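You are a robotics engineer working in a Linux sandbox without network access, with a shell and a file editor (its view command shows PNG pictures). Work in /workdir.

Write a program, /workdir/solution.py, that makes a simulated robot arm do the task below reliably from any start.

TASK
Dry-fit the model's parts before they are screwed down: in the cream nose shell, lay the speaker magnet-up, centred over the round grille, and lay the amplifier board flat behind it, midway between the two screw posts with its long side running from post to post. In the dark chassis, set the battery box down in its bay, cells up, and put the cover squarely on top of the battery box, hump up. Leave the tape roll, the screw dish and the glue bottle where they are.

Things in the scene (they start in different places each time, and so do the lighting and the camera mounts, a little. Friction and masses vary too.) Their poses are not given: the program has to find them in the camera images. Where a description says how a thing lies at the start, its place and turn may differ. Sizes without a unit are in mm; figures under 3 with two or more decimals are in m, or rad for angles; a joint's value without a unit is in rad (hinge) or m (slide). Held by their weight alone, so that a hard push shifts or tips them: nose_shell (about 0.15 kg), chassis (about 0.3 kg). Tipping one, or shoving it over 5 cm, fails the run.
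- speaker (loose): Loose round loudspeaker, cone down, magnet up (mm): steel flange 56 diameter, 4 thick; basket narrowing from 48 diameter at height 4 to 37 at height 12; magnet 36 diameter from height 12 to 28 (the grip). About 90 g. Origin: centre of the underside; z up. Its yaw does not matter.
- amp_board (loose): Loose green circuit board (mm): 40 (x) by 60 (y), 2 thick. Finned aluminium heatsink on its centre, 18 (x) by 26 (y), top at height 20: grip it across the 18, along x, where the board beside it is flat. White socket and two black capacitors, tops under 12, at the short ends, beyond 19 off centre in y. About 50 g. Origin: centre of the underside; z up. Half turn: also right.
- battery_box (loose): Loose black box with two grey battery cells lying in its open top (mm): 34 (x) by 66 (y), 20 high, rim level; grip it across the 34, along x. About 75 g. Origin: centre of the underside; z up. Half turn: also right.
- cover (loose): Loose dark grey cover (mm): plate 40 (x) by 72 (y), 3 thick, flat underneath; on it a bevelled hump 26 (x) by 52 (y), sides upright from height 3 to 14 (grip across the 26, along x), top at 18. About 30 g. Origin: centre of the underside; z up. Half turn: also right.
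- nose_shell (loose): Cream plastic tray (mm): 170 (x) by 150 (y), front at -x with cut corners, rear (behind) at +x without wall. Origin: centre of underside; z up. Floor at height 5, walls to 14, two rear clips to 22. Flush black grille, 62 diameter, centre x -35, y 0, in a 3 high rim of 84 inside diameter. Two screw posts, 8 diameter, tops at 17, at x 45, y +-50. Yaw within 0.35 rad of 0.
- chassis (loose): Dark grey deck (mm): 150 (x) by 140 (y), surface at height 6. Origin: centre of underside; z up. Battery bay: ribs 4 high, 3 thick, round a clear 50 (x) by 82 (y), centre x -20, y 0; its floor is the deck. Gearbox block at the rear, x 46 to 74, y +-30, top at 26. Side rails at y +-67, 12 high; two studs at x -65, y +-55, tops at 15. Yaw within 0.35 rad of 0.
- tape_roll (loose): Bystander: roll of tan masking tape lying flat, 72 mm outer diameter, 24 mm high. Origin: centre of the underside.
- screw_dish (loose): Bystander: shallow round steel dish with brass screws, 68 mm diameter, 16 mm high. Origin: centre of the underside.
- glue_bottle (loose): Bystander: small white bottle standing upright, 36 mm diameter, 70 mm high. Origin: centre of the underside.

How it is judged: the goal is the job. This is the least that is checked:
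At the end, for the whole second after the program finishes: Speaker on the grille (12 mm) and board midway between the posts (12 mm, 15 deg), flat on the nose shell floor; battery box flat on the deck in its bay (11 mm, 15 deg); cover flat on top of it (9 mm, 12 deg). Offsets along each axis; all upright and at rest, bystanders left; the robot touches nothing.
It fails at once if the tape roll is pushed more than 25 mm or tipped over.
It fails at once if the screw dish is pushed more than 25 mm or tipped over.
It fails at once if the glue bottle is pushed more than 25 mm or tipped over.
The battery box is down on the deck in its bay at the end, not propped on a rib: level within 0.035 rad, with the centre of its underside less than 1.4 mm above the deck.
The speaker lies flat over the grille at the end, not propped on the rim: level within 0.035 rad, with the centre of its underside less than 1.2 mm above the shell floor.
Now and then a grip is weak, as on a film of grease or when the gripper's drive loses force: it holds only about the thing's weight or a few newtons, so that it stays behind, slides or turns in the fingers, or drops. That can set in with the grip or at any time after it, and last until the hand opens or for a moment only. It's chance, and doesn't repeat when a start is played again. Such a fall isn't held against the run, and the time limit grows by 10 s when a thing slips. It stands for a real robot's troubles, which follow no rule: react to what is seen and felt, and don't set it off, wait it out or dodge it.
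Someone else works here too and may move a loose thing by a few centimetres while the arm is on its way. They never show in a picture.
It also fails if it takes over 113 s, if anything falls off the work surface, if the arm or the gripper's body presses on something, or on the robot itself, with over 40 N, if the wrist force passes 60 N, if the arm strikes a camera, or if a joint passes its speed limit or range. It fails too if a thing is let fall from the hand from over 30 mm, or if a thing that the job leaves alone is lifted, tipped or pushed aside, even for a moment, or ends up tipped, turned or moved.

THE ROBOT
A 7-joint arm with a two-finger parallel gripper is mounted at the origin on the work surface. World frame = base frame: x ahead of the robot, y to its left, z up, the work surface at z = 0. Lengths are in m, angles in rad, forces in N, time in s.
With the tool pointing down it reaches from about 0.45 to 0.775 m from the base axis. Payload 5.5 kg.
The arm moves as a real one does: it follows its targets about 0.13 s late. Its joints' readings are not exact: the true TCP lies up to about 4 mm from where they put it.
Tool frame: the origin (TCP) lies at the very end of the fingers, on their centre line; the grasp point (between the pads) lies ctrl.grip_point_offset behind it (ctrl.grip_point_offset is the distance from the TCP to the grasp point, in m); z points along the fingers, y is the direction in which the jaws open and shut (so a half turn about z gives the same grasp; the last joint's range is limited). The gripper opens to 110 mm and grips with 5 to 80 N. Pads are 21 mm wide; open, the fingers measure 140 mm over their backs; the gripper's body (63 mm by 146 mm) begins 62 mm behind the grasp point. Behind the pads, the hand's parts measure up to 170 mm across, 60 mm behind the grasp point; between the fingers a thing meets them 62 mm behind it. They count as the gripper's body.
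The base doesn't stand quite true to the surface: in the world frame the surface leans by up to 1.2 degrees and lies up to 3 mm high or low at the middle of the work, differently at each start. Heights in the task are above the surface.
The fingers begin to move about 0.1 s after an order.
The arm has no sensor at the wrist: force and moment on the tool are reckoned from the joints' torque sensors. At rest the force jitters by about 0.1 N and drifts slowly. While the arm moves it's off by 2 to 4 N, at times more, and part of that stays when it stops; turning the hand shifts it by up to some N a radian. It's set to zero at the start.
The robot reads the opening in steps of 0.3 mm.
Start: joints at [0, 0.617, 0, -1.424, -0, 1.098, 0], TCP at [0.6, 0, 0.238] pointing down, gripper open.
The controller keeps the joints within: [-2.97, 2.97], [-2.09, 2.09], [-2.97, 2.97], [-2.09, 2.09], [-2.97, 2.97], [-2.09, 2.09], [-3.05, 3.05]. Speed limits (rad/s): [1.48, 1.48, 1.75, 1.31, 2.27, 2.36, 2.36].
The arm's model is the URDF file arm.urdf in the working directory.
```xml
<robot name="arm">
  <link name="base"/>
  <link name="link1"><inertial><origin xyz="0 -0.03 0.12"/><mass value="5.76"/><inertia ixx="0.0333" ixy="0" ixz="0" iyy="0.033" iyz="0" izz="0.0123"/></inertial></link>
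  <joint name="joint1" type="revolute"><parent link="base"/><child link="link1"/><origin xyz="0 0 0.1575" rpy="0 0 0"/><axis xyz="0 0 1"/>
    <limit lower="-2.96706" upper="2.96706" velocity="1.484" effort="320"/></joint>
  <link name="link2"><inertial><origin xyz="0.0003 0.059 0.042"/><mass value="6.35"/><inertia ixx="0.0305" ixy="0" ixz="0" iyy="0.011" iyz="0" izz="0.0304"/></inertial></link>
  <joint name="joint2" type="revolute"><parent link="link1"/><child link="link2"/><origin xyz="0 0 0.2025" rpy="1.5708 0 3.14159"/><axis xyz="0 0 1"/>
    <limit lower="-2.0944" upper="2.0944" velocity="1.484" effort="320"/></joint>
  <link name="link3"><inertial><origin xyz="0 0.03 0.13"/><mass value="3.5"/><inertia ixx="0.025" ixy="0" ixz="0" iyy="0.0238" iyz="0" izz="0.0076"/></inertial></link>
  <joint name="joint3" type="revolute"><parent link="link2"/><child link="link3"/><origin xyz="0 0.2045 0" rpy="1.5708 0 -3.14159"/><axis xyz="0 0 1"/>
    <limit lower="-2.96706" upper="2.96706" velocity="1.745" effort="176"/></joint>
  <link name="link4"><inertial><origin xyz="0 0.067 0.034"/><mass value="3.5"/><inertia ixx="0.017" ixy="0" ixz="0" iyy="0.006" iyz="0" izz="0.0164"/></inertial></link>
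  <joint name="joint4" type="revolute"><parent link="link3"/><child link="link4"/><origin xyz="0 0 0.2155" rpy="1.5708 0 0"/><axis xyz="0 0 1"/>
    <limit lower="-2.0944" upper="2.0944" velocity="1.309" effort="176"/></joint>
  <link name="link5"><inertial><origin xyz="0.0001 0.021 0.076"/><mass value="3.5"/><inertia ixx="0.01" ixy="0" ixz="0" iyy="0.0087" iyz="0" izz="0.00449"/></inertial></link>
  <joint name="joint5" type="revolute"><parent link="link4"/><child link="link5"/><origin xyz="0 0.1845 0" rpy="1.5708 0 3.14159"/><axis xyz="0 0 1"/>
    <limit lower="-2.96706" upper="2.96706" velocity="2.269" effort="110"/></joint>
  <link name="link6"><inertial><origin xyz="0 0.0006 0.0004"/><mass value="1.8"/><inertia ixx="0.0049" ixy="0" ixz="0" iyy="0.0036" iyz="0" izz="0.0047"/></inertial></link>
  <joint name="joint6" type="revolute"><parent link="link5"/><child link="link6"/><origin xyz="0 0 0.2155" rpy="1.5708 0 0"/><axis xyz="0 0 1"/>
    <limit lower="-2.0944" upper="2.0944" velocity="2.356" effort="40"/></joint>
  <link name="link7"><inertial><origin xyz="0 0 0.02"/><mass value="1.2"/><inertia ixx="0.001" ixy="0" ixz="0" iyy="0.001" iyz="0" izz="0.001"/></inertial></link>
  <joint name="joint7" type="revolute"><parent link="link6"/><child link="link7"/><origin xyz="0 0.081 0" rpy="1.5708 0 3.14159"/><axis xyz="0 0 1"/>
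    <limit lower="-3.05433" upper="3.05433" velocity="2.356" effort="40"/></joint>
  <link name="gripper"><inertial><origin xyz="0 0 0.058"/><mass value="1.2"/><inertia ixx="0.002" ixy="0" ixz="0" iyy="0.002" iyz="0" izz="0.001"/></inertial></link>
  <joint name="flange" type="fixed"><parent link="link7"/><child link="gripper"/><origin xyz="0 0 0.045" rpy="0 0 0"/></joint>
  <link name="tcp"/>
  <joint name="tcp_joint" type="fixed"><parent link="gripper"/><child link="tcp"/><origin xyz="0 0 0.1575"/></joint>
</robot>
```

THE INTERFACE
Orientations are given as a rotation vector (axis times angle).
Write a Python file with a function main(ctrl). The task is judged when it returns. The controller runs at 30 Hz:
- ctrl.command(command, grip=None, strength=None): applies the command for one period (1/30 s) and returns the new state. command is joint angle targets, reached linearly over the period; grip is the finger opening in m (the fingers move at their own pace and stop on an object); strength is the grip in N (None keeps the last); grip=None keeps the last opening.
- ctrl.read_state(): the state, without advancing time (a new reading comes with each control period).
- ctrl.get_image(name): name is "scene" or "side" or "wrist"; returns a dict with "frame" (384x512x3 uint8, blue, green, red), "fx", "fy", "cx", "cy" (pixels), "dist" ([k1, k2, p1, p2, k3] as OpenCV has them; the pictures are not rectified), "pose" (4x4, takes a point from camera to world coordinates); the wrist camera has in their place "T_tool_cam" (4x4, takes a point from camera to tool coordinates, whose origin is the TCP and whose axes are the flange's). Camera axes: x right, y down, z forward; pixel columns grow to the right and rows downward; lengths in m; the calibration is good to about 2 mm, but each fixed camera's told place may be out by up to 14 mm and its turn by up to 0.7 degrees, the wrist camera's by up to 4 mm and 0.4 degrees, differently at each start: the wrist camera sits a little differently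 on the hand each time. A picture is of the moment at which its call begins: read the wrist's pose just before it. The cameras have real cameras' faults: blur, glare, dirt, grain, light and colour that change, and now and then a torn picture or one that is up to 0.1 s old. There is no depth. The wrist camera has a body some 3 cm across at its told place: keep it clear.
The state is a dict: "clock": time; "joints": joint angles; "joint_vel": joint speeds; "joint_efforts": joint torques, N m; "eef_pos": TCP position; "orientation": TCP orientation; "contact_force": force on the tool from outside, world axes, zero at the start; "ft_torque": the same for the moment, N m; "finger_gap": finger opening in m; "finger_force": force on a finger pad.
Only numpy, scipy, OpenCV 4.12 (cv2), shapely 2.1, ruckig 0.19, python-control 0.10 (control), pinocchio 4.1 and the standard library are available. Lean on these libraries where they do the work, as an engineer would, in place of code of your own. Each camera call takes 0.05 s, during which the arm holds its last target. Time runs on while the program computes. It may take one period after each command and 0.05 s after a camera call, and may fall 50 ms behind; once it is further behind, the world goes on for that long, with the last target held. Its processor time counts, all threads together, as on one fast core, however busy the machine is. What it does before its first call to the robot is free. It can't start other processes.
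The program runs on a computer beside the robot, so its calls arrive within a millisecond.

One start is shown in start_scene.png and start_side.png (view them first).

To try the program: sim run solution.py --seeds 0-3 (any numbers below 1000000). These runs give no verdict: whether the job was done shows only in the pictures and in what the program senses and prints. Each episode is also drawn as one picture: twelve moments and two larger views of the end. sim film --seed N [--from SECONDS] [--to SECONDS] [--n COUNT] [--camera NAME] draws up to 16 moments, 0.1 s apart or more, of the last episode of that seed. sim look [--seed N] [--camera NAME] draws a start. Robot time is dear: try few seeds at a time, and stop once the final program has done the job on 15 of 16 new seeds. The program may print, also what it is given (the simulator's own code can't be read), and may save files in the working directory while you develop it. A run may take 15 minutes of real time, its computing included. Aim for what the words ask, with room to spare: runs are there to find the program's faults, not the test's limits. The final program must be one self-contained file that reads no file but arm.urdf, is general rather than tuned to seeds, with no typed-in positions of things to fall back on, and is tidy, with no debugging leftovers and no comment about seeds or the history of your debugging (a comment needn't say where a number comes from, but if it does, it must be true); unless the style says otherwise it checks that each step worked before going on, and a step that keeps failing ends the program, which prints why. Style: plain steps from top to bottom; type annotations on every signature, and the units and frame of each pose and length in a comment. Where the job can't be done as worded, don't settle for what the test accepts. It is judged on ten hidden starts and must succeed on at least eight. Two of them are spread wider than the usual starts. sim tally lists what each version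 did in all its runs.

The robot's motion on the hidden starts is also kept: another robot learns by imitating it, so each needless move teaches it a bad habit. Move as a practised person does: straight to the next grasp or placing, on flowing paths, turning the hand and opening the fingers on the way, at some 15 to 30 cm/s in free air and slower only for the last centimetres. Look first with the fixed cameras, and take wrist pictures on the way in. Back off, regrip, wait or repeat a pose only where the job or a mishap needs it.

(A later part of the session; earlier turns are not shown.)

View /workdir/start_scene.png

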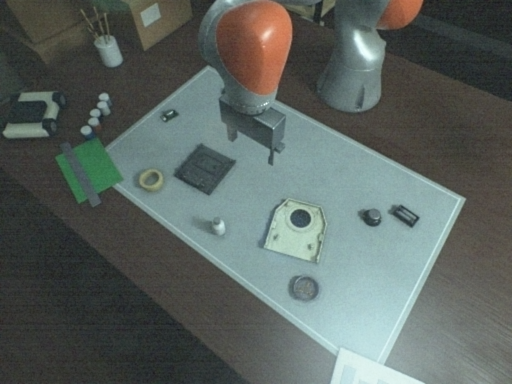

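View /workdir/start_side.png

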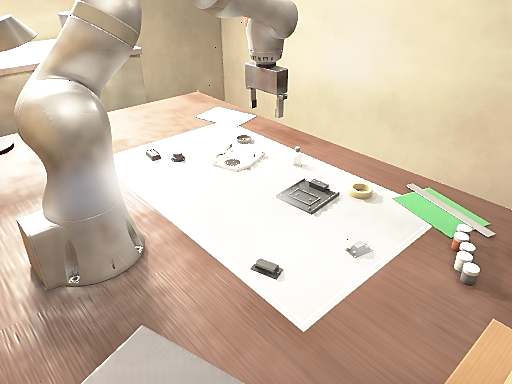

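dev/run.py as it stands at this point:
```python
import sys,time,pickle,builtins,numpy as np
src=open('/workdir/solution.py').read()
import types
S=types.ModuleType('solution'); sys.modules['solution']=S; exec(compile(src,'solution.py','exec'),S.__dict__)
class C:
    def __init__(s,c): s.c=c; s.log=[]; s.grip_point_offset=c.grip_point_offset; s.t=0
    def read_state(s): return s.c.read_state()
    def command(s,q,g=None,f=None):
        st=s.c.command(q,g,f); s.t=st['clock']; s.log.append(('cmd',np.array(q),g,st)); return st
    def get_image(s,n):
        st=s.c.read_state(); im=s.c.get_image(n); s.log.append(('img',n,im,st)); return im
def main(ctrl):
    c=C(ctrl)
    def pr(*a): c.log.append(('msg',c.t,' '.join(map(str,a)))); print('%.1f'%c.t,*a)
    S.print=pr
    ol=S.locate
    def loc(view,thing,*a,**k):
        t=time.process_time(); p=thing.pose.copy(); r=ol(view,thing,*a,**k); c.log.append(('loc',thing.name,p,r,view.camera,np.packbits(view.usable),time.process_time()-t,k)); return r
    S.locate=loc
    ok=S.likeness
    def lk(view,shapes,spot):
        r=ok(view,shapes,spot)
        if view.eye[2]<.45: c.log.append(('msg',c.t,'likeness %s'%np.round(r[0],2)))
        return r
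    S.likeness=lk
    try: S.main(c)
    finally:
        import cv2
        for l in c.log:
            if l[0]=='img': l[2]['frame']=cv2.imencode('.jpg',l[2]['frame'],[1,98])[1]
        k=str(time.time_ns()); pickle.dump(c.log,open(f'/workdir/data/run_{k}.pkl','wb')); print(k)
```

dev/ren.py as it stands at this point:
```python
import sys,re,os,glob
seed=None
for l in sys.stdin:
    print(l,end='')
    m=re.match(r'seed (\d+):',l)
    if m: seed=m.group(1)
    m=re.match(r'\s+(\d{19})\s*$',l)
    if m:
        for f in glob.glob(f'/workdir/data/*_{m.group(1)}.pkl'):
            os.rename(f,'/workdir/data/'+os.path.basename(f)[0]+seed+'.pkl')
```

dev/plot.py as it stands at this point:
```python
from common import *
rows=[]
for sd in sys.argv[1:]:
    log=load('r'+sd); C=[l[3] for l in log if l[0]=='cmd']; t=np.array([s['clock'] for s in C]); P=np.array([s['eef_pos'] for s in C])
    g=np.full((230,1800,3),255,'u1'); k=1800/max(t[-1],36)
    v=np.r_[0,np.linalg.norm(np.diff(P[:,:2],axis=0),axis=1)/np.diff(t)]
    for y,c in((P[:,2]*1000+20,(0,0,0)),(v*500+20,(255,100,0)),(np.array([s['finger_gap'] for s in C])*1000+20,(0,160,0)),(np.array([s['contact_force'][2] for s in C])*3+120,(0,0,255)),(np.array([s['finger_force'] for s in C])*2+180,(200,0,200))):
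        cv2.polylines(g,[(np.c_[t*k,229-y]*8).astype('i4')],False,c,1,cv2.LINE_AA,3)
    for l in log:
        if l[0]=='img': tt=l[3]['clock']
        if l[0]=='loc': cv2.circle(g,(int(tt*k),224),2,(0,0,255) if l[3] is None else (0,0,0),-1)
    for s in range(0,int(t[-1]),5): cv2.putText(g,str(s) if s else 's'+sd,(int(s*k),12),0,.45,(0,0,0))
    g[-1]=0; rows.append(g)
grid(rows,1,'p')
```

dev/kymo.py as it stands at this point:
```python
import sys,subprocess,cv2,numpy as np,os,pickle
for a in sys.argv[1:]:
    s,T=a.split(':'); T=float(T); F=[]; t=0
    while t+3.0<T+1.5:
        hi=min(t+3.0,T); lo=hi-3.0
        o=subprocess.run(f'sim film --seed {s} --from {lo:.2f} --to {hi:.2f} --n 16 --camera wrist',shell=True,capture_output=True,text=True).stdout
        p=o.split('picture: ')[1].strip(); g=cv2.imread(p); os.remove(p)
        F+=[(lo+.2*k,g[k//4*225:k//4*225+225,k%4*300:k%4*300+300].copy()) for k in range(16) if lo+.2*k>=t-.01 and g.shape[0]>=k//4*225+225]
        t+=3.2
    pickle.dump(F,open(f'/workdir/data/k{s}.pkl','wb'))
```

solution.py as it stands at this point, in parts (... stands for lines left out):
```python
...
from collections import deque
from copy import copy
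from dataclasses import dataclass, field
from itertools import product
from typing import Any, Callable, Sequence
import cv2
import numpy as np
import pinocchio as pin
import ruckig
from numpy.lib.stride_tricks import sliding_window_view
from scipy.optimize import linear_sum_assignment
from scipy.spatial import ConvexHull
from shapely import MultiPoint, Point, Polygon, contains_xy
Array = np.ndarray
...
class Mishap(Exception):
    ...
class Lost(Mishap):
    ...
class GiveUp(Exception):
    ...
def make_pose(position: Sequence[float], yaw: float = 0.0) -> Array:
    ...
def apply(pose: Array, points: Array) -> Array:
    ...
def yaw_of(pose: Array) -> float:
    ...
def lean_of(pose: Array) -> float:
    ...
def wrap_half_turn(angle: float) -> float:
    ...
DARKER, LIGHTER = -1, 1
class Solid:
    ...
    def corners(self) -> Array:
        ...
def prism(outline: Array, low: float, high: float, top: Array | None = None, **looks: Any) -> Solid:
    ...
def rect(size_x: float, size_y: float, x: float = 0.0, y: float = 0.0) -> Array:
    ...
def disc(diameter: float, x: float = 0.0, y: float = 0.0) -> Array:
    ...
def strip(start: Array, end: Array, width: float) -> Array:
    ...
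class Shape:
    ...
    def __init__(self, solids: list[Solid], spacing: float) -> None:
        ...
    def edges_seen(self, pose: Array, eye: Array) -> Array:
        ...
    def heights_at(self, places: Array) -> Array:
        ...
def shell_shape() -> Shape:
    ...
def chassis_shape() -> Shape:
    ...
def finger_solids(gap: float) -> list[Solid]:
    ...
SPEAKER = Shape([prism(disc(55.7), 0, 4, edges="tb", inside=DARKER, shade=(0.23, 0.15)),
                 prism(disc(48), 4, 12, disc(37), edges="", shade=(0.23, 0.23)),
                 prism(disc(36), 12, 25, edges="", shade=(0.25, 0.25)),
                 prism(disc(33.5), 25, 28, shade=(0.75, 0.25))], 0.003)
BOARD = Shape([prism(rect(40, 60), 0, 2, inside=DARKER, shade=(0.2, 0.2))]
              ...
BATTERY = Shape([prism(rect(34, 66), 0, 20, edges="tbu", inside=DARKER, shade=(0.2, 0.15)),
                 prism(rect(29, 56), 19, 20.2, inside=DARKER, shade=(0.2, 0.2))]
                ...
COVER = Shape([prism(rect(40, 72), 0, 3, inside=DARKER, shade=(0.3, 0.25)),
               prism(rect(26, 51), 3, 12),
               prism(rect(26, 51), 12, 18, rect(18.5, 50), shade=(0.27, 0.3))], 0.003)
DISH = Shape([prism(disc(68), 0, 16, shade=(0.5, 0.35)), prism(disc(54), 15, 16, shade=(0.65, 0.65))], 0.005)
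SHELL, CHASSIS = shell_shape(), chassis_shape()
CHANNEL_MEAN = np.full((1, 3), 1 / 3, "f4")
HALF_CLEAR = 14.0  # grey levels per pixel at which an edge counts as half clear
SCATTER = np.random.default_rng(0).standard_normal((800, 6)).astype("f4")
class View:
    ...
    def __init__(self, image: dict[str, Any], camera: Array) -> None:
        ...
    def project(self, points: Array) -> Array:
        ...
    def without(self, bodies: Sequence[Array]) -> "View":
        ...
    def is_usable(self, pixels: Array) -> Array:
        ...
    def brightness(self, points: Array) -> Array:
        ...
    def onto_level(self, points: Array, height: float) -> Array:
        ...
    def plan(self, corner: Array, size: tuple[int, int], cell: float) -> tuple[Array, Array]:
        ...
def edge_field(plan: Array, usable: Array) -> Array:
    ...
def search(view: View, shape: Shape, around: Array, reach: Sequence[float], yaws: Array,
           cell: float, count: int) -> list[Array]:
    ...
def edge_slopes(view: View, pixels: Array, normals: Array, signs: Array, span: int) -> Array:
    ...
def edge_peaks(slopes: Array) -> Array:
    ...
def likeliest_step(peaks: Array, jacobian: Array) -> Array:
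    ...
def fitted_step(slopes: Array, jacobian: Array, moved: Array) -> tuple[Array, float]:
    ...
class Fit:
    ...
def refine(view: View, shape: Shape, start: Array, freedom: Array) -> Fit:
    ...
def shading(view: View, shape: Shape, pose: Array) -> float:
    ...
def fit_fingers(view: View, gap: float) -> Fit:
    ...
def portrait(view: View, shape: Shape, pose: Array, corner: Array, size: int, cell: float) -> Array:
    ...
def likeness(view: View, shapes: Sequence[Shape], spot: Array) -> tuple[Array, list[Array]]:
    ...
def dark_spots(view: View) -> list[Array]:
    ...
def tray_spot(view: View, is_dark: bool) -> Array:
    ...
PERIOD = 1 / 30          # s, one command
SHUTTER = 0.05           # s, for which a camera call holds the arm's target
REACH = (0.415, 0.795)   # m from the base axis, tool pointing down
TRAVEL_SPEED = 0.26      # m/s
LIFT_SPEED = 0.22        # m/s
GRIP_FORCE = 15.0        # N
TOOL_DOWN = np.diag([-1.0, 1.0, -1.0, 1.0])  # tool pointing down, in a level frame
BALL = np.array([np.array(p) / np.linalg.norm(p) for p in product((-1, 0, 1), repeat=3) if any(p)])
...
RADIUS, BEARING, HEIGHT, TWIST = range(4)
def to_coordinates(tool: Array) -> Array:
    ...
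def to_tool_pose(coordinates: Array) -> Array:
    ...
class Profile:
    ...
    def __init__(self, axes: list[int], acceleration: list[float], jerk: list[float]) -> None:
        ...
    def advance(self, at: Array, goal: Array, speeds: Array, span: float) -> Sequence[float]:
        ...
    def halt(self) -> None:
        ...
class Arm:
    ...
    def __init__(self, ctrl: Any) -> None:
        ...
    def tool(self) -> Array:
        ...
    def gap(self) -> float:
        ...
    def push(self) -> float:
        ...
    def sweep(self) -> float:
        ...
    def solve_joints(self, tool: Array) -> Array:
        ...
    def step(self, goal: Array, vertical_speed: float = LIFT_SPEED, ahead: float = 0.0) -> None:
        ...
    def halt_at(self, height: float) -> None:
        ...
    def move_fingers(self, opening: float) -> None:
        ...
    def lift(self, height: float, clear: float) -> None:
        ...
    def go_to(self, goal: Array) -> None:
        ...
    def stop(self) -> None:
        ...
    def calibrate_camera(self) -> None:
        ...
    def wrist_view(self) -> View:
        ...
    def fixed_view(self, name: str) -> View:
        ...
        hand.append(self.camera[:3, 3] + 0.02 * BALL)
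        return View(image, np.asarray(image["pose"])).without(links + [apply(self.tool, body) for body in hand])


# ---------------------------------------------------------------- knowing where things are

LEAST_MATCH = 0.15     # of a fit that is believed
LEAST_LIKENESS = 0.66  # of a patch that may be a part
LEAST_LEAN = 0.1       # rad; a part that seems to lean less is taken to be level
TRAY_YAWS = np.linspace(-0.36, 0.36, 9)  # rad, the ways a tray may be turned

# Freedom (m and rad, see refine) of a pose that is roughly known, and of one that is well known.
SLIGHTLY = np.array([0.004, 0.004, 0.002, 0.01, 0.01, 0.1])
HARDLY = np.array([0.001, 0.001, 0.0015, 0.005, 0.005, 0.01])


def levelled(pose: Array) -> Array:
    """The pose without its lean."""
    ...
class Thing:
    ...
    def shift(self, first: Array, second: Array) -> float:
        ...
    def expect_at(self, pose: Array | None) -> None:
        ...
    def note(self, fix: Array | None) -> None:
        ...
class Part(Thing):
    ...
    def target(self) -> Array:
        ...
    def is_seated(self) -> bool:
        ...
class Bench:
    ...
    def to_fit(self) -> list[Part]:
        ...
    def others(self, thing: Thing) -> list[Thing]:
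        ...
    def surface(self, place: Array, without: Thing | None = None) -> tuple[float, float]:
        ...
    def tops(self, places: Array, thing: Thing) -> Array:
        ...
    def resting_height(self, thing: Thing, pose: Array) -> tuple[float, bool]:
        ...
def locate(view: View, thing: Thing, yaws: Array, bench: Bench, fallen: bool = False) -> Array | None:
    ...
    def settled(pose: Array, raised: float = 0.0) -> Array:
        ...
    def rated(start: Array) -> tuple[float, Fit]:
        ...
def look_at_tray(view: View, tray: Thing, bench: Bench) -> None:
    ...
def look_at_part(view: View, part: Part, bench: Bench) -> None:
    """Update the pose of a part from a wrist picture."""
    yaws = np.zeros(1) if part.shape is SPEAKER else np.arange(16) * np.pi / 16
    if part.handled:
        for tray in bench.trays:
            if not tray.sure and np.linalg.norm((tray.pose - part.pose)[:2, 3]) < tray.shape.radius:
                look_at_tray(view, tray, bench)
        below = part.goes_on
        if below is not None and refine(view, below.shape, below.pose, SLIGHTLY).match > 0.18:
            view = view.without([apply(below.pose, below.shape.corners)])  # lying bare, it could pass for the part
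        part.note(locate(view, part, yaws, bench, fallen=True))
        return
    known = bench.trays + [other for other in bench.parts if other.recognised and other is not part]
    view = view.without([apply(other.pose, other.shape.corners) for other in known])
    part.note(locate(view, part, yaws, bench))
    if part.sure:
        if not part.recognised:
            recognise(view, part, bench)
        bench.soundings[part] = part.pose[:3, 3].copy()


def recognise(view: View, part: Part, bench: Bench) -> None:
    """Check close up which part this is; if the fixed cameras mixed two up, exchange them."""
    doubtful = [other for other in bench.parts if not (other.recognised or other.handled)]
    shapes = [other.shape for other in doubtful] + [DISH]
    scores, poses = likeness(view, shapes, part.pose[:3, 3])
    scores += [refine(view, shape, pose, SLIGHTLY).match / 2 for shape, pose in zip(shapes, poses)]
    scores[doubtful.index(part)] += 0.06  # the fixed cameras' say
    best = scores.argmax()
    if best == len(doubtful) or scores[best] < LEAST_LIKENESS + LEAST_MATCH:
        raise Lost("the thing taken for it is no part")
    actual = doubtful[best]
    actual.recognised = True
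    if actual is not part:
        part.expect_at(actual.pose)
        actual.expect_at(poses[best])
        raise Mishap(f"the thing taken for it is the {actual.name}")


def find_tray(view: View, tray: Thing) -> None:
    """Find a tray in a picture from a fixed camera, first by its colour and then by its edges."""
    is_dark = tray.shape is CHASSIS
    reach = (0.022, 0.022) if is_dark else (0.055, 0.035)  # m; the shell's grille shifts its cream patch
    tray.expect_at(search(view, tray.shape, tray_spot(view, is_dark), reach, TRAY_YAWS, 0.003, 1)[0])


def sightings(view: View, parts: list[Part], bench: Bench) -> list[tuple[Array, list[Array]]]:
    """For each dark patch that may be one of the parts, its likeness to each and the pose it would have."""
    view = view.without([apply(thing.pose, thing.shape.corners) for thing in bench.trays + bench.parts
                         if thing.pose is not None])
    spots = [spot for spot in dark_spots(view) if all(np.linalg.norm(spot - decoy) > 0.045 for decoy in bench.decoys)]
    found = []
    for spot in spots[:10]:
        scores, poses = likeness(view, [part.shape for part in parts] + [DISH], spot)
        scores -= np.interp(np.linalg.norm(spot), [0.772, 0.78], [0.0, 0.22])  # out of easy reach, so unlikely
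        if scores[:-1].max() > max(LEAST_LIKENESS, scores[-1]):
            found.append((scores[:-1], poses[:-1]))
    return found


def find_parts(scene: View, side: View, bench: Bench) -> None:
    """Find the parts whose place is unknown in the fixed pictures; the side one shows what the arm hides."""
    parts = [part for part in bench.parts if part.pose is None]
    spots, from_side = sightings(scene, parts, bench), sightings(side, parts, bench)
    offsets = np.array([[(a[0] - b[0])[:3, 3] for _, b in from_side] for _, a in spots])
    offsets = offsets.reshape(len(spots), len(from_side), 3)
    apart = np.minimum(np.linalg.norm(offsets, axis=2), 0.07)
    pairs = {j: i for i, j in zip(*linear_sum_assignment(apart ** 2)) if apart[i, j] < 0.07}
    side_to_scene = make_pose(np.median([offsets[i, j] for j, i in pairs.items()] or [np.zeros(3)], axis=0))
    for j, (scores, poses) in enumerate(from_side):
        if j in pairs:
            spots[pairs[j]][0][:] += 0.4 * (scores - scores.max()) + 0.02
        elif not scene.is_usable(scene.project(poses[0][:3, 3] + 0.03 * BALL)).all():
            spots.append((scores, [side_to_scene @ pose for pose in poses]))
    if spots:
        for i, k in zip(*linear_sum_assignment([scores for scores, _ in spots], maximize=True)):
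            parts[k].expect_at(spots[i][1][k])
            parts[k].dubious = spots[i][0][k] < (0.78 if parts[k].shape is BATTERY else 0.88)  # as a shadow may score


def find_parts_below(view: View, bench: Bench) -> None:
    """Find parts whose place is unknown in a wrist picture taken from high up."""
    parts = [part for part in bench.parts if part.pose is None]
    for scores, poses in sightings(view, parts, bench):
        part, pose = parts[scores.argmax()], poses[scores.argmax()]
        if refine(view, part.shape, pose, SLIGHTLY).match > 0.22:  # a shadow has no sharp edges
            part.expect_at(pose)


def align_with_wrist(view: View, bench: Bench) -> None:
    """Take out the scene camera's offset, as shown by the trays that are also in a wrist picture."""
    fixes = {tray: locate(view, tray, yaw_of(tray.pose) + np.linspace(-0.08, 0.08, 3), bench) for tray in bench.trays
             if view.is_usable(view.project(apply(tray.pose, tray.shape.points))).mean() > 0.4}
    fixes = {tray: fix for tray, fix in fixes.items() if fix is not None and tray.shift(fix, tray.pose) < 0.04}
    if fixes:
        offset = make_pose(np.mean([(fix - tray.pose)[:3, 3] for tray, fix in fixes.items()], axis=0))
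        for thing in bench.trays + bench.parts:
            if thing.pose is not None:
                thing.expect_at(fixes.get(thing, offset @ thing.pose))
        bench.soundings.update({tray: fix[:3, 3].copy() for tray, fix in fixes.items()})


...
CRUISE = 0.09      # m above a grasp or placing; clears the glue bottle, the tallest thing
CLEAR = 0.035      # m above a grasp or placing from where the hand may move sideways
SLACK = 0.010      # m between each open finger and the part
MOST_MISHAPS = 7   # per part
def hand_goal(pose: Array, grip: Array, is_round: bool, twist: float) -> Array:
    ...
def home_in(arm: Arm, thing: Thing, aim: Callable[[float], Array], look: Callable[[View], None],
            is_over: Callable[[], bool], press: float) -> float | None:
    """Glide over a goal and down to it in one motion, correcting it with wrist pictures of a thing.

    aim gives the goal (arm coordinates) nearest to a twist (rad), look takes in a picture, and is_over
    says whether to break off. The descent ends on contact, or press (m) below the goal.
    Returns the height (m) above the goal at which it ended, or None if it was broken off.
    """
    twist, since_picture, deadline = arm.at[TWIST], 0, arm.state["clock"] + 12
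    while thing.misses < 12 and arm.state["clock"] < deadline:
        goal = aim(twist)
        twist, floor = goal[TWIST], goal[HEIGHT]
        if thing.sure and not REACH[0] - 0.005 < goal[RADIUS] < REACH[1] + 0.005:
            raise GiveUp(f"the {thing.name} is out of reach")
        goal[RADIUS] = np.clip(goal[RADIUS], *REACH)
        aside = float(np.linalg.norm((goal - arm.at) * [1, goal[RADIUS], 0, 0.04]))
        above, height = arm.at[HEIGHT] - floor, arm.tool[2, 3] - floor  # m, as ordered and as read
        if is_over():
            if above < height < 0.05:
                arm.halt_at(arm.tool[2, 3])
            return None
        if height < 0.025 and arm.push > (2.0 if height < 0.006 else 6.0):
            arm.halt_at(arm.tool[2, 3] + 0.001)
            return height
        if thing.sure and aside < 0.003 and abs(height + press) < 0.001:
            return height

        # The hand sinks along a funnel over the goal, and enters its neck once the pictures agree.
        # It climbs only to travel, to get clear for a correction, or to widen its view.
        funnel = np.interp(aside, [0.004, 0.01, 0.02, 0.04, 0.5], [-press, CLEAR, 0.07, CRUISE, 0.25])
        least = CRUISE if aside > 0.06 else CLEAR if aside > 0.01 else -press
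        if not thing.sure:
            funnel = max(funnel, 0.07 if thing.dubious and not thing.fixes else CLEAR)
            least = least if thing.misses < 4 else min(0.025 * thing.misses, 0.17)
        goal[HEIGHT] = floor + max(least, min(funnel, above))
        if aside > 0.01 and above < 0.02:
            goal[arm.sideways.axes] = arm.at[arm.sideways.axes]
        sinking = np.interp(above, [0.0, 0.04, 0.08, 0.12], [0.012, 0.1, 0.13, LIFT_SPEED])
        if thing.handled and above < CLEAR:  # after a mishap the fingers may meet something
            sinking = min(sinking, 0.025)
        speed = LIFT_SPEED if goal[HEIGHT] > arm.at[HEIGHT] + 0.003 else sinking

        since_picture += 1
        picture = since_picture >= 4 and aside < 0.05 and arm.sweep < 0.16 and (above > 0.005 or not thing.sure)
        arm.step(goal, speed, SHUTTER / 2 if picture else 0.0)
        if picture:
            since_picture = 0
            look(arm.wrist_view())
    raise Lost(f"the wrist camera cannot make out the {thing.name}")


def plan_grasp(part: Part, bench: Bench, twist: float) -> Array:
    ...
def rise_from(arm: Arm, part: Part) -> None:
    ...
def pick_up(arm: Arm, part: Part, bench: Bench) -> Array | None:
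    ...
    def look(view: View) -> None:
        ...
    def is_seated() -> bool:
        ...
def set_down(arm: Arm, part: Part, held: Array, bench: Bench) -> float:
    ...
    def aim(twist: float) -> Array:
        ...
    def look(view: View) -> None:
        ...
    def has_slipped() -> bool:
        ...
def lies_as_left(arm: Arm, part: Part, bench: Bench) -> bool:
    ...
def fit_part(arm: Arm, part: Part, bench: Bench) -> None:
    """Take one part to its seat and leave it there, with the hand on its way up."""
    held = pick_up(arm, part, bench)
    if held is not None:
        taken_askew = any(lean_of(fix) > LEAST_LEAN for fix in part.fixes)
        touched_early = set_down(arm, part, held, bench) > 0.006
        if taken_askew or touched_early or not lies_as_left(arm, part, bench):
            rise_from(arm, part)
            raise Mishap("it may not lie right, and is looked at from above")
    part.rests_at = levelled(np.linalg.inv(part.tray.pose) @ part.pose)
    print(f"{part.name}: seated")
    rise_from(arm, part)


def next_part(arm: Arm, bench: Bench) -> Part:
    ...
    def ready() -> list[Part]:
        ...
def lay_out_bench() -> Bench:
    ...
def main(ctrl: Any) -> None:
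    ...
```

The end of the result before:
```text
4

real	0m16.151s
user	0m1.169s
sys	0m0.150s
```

```bash
cd /workdir && python3 dev/kymo.py 101:30.2 102:30.6 103:29.6 104:33.8 105:41 106:35 107:33.8 108:37 109:32.5 110:35.3 111:35.1 112:37.3 113:32.8 114:28.1 115:30.4; cat > dev/kv.py <<'E'
import pickle,cv2,numpy as np,sys
rows=[]
for s in sys.argv[1:]:
    F=pickle.load(open(f'/workdir/data/k{s}.pkl','rb')); g=np.zeros((215,1900,3),'u1')
    for t,f in F:
        x=int(round(t/.2))*9
        g[:130,x:x+9]=cv2.resize(f[95:225,136:150],(9,130),interpolation=cv2.INTER_AREA)
        g[132:212,x:x+9]=cv2.resize(f[175:179,63:223].transpose(1,0,2),(9,80),interpolation=cv2.INTER_AREA)
    cv2.putText(g,s,(0,14),0,.55,(0,255,255),2)
    for t in range(5,42,5): cv2.putText(g,str(t),(t*45,12),0,.4,(0,0,255),1)
    rows.append(g)
cv2.imwrite('/workdir/pics/r.png',np.vstack(rows[:8])); cv2.imwrite('/workdir/pics/r2.png',np.vstack(rows[8:]))
E
python3 dev/kv.py $(seq 100 115)
```

View /workdir/pics/r.png

View /workdir/pics/r2.png

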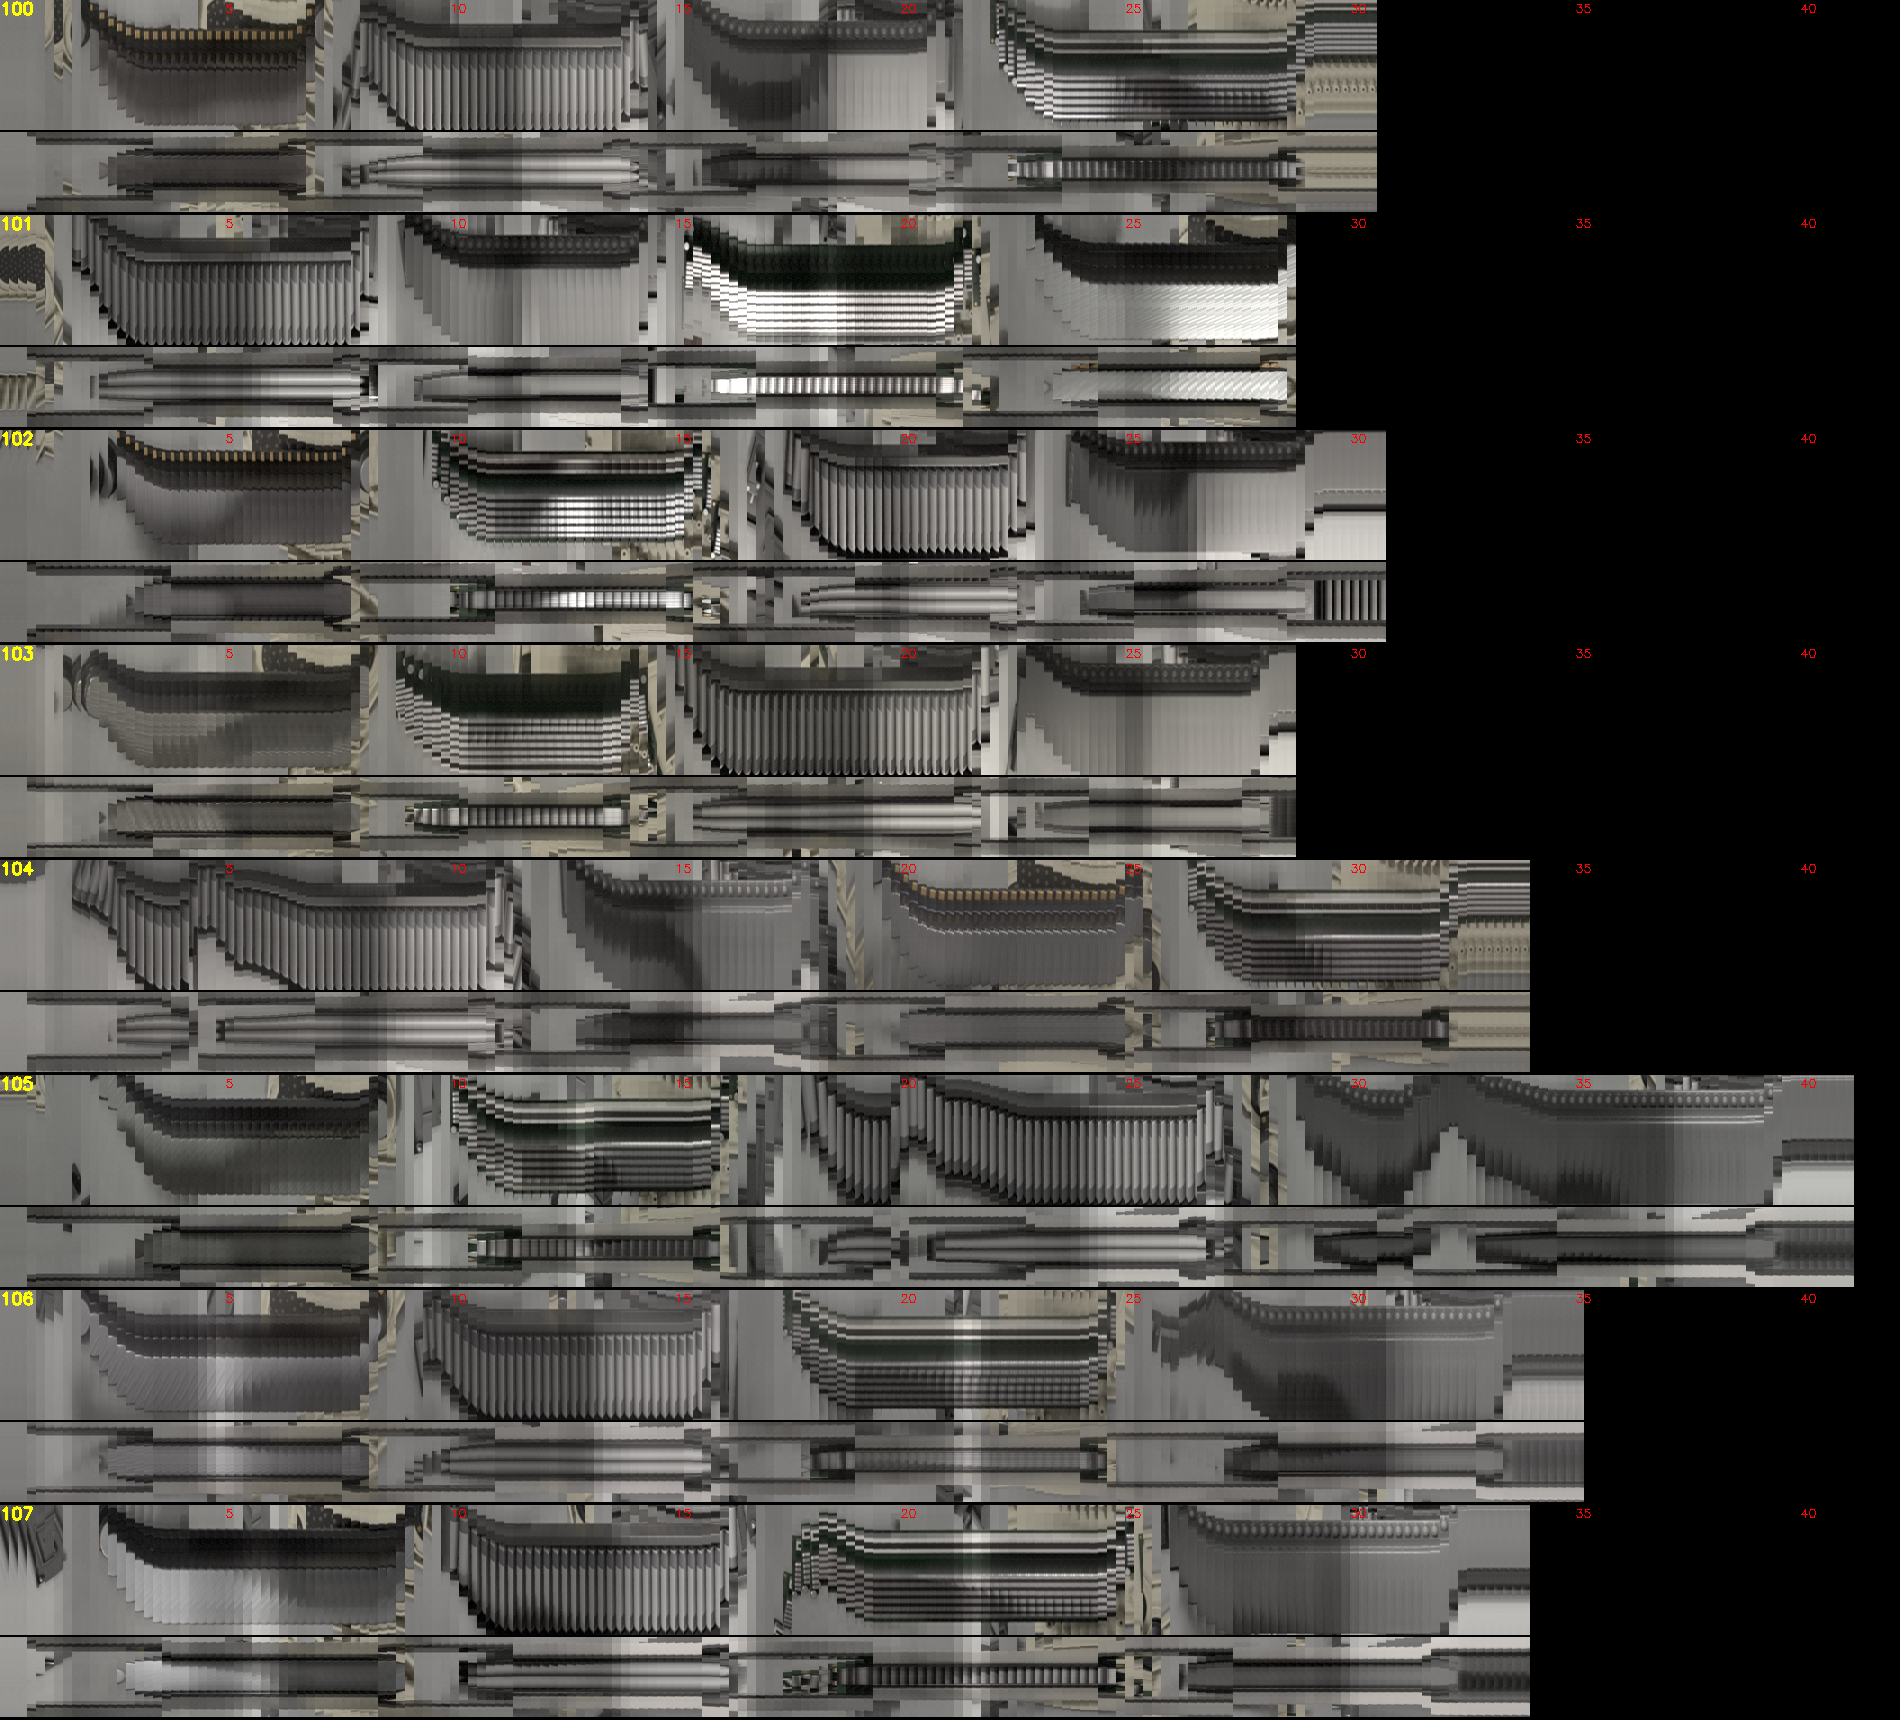

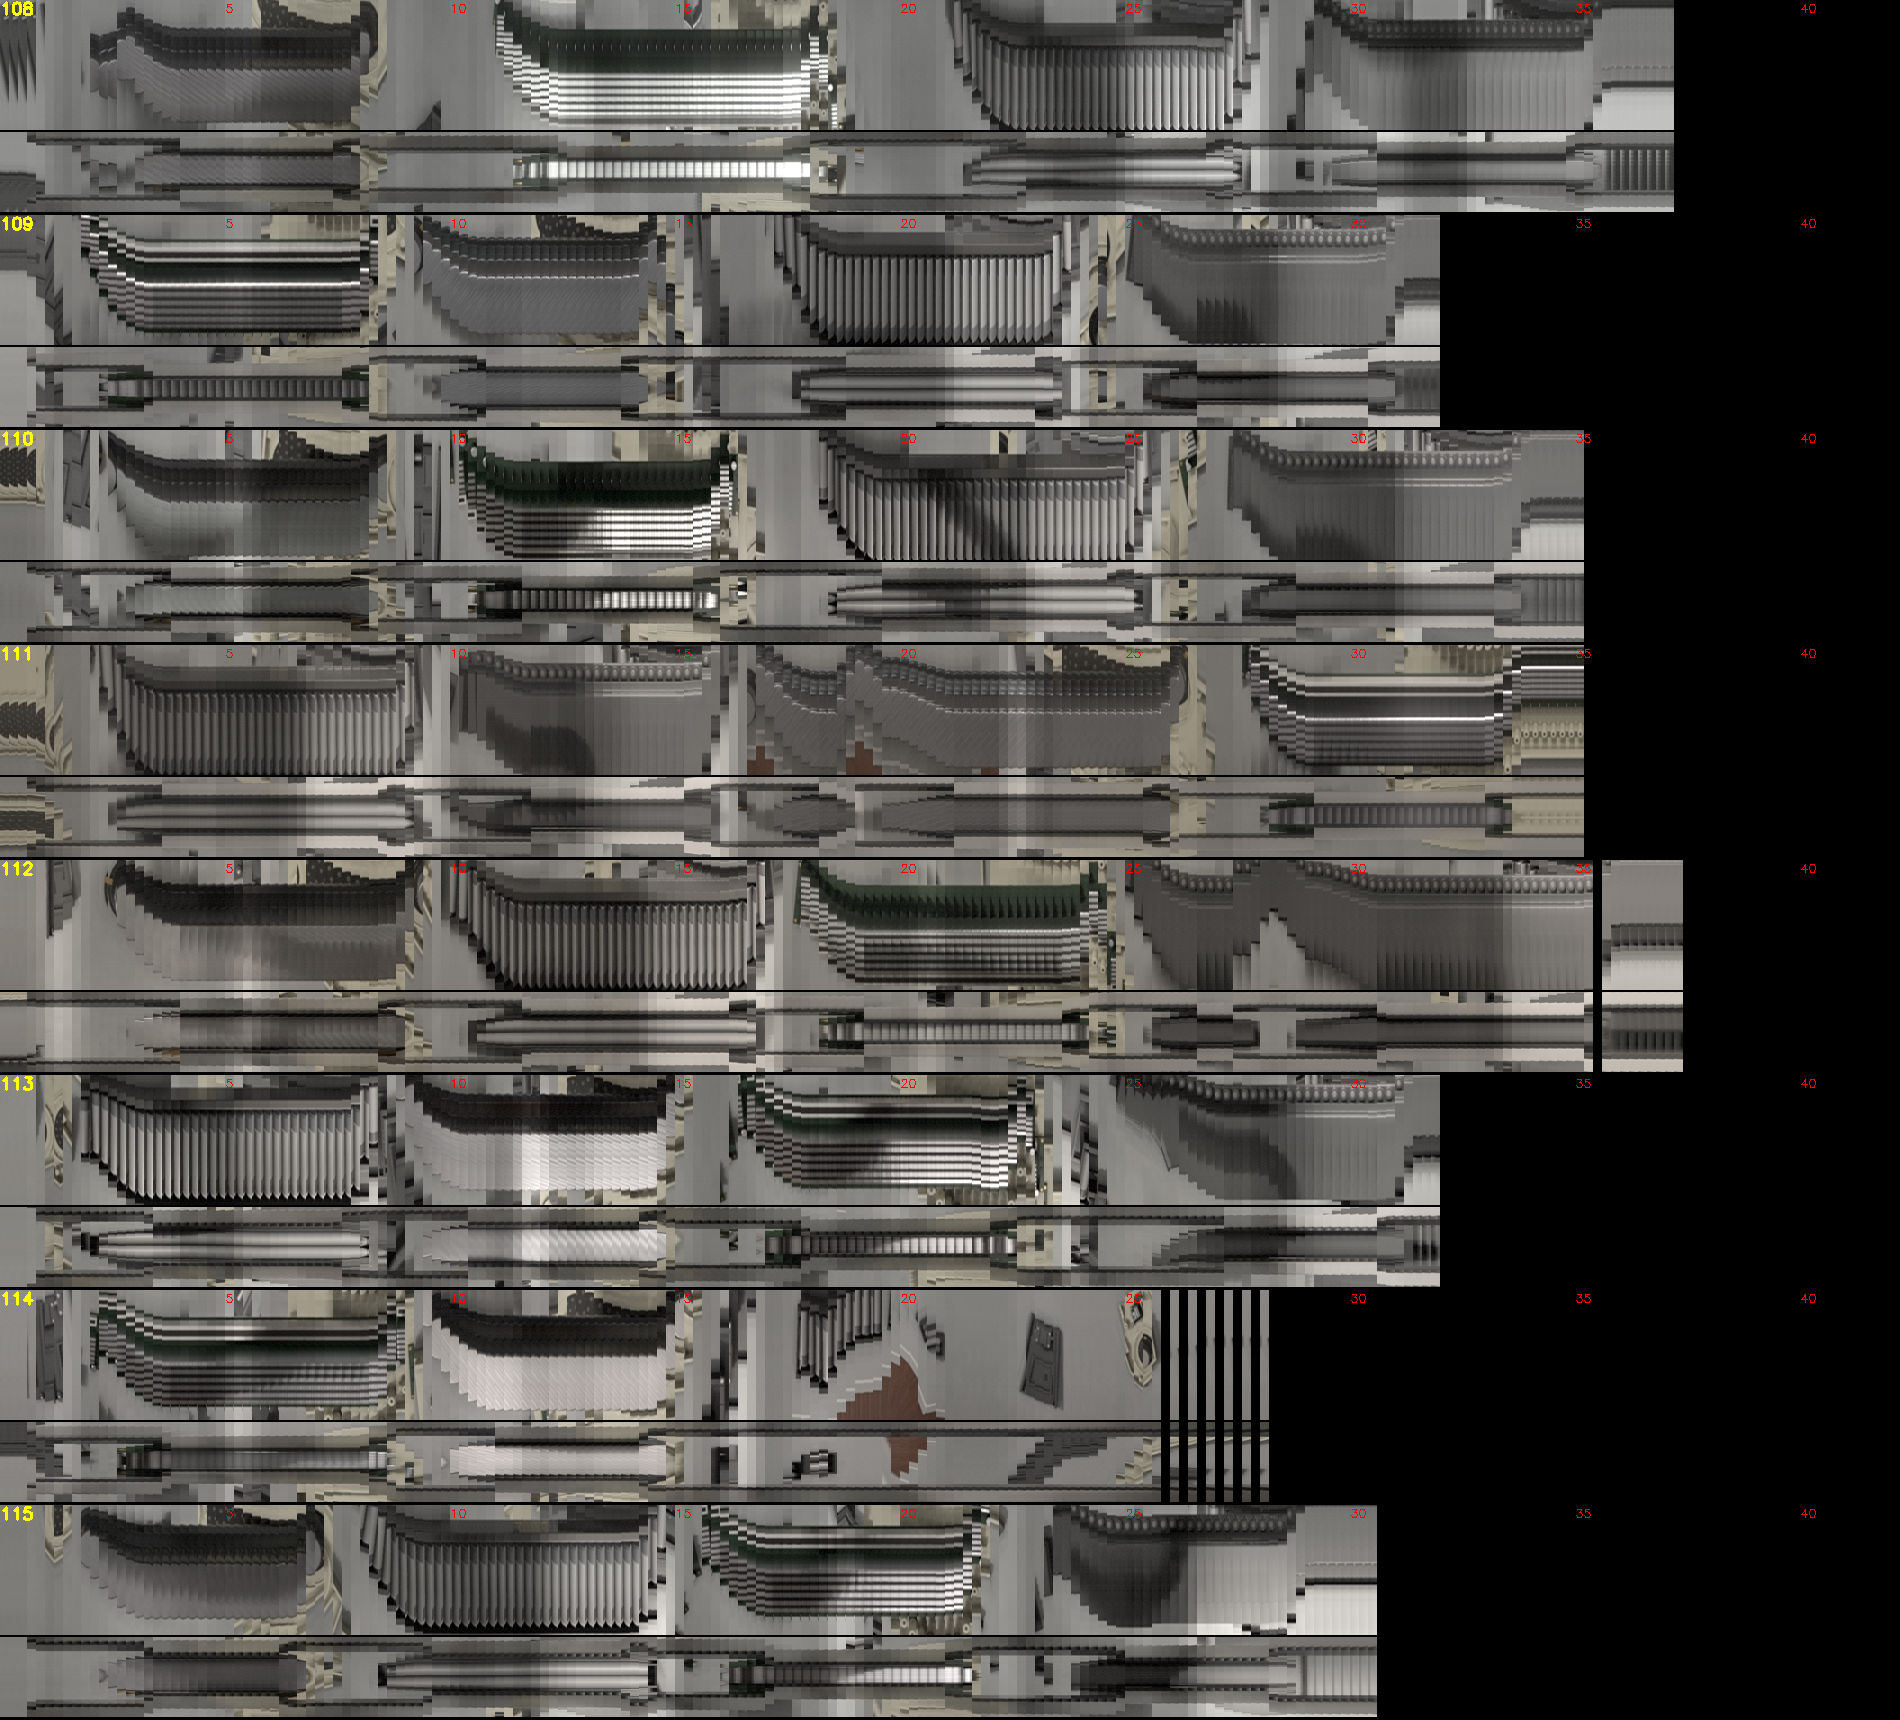

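```bash
cd /workdir && export OMP_NUM_THREADS=1 OPENBLAS_NUM_THREADS=1; cp solution.py dev/v11.py; sim film --seed 112 --from 26.4 --to 27.9 --n 16 --camera wrist; cp $(ls -t pics/part_*112.png | head -1) pics/r.png; python3 - <<'E'
exec(open('dev/ed.py').read())
rep('''        if is_over():
            if above < height < 0.05:
''','''        landing = aside < 0.02 and above < height + 0.001 and height < 0.05
        if is_over():
            if landing:
''')
rep("        if height < 0.025 and arm.push >","        if landing and height < 0.025 and arm.push >")
rep('''        if taken_askew or touched_early or not lies_as_left(arm, part, bench):''',
    '''        if taken_askew or touched_early or not (part.is_seated() and lies_as_left(arm, part, bench)):''')
between('''    shapes = [other.shape for other in doubtful] + [DISH]''','''    actual = doubtful[best]''','''    shapes, own = [other.shape for other in doubtful] + [DISH], doubtful.index(part)
    scores, poses = likeness(view, shapes, part.pose[:3, 3])
    poses[own] = part.fixes[-1]
    matches = np.array([refine(view, shape, pose, SLIGHTLY).match for shape, pose in zip(shapes, poses)])
    scores += matches / 2
    scores[own] += 0.06  # the fixed cameras' say
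    best = scores[:-1].argmax()
    if matches[best] < CLEAR_MATCH and scores[best] < max(scores[-1], LEAST_LIKENESS + LEAST_MATCH):
        raise Lost("the thing taken for it is no part")
''')
rep('''LEAST_LIKENESS = 0.66 ''','''CLEAR_MATCH = 0.24     # of a fit that a shadow or the dish would not give
LEAST_LIKENESS = 0.66 ''')
between('def sightings(','def find_parts(','''def unexplained_spots(view: View, bench: Bench) -> tuple[View, list[Array]]:
    """The picture with the known things masked, and the clearest dark patches (m, world) left in it."""
    view = view.without([apply(thing.pose, thing.shape.corners) for thing in bench.trays + bench.parts
                         if thing.pose is not None])
    return view, dark_spots(view)[:10]


def sightings(view: View, parts: list[Part], bench: Bench) -> list[tuple[Array, list[Array]]]:
    """For each dark patch that may be one of the parts, its likeness to each and the pose it would have."""
    view, spots = unexplained_spots(view, bench)
    found = []
    for spot in spots:
        scores, poses = likeness(view, [part.shape for part in parts] + [DISH], spot)
        scores -= np.interp(np.linalg.norm(spot), [0.772, 0.78], [0.0, 0.22])  # out of easy reach, so unlikely
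        is_decoy = any(np.linalg.norm(spot - decoy) < 0.045 for decoy in bench.decoys)
        if not is_decoy and scores[:-1].max() > max(LEAST_LIKENESS, scores[-1]):
            found.append((scores[:-1], poses[:-1]))
    return found


''')
between('def find_parts_below(','def align_with_wrist(','''def find_parts_below(view: View, bench: Bench) -> None:
    """Find parts whose place is unknown by their edges, in a wrist picture taken from high up."""
    view, spots = unexplained_spots(view, bench)
    for part in (part for part in bench.parts if part.pose is None):
        starts = [start for spot in spots for start in search(view, part.shape, spot, (0.02, 0.02), PART_YAWS, 0.0025, 1)]
        fits = [refine(view, part.shape, start, SLIGHTLY) for start in starts]
        matches = [fit.match * fit.in_view * shading(view, part.shape, fit.pose) for fit in fits]
        if fits and max(matches) > CLEAR_MATCH:
            part.expect_at(levelled(fits[np.argmax(matches)].pose))


''')
rep('''        starts = [start for spot in spots for start in search(view, part.shape, spot, (0.02, 0.02), PART_YAWS, 0.0025, 1)]
''','''        starts = [search(view, part.shape, spot, (0.02, 0.02), PART_YAWS, 0.0025, 1)[0] for spot in spots]
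''')
rep('''the ways a tray may be turned
''','''the ways a tray may be turned
PART_YAWS = np.arange(16) * np.pi / 16   # rad, the ways a part may be turned
''')
rep("else np.arange(16) * np.pi / 16\n    if part.handled","else PART_YAWS\n    if part.handled")
save()
E
sim run dev/run.py --seeds 106,107,114 | python3 dev/ren.py; python3 dev/plot.py 106 107 114
```

View /workdir/pics/r.png

View /workdir/pics/p.png

```text
picture: /workdir/pics/part_10_112.png
seed 106: ran (35.07 s, 0.17 s of it while the program computed)
  peaks (forces smoothed over 0.04 s; joint_speed as a share of its limit): {'wrist_N': 18.63, 'joint_speed': 0.68}
  printed:
    7.7 speaker: seated
    15.2 battery box: seated
    24.0 amplifier board: seated
    32.9 cover: seated
    33.2 All four parts are fitted.
    1799227130822888130
seed 107: ran (33.85 s, 0.15 s of it while the program computed)
  peaks (forces smoothed over 0.04 s; joint_speed as a share of its limit): {'wrist_N': 21.38, 'joint_speed': 0.37}
  printed:
    8.4 speaker: seated
    15.6 battery box: seated
    24.3 amplifier board: seated
    31.6 cover: seated
    32.0 All four parts are fitted.
    1799227131236416285
seed 114: ran (33.38 s, 0.08 s of it while the program computed)
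  peaks (forces smoothed over 0.04 s; joint_speed as a share of its limit): {'wrist_N': 23.95, 'joint_speed': 0.66}
  printed:
    8.1 amplifier board: seated
    14.2 speaker: seated
    23.0 battery box: seated
    31.2 cover: seated
    31.6 All four parts are fitted.
    1799227129434129043
seed 106 drawn, picture: /workdir/pics/film_67_106.png
seed 107 drawn, picture: /workdir/pics/film_67_107.png
seed 114 drawn, picture: /workdir/pics/film_67_114.png
3 run
```

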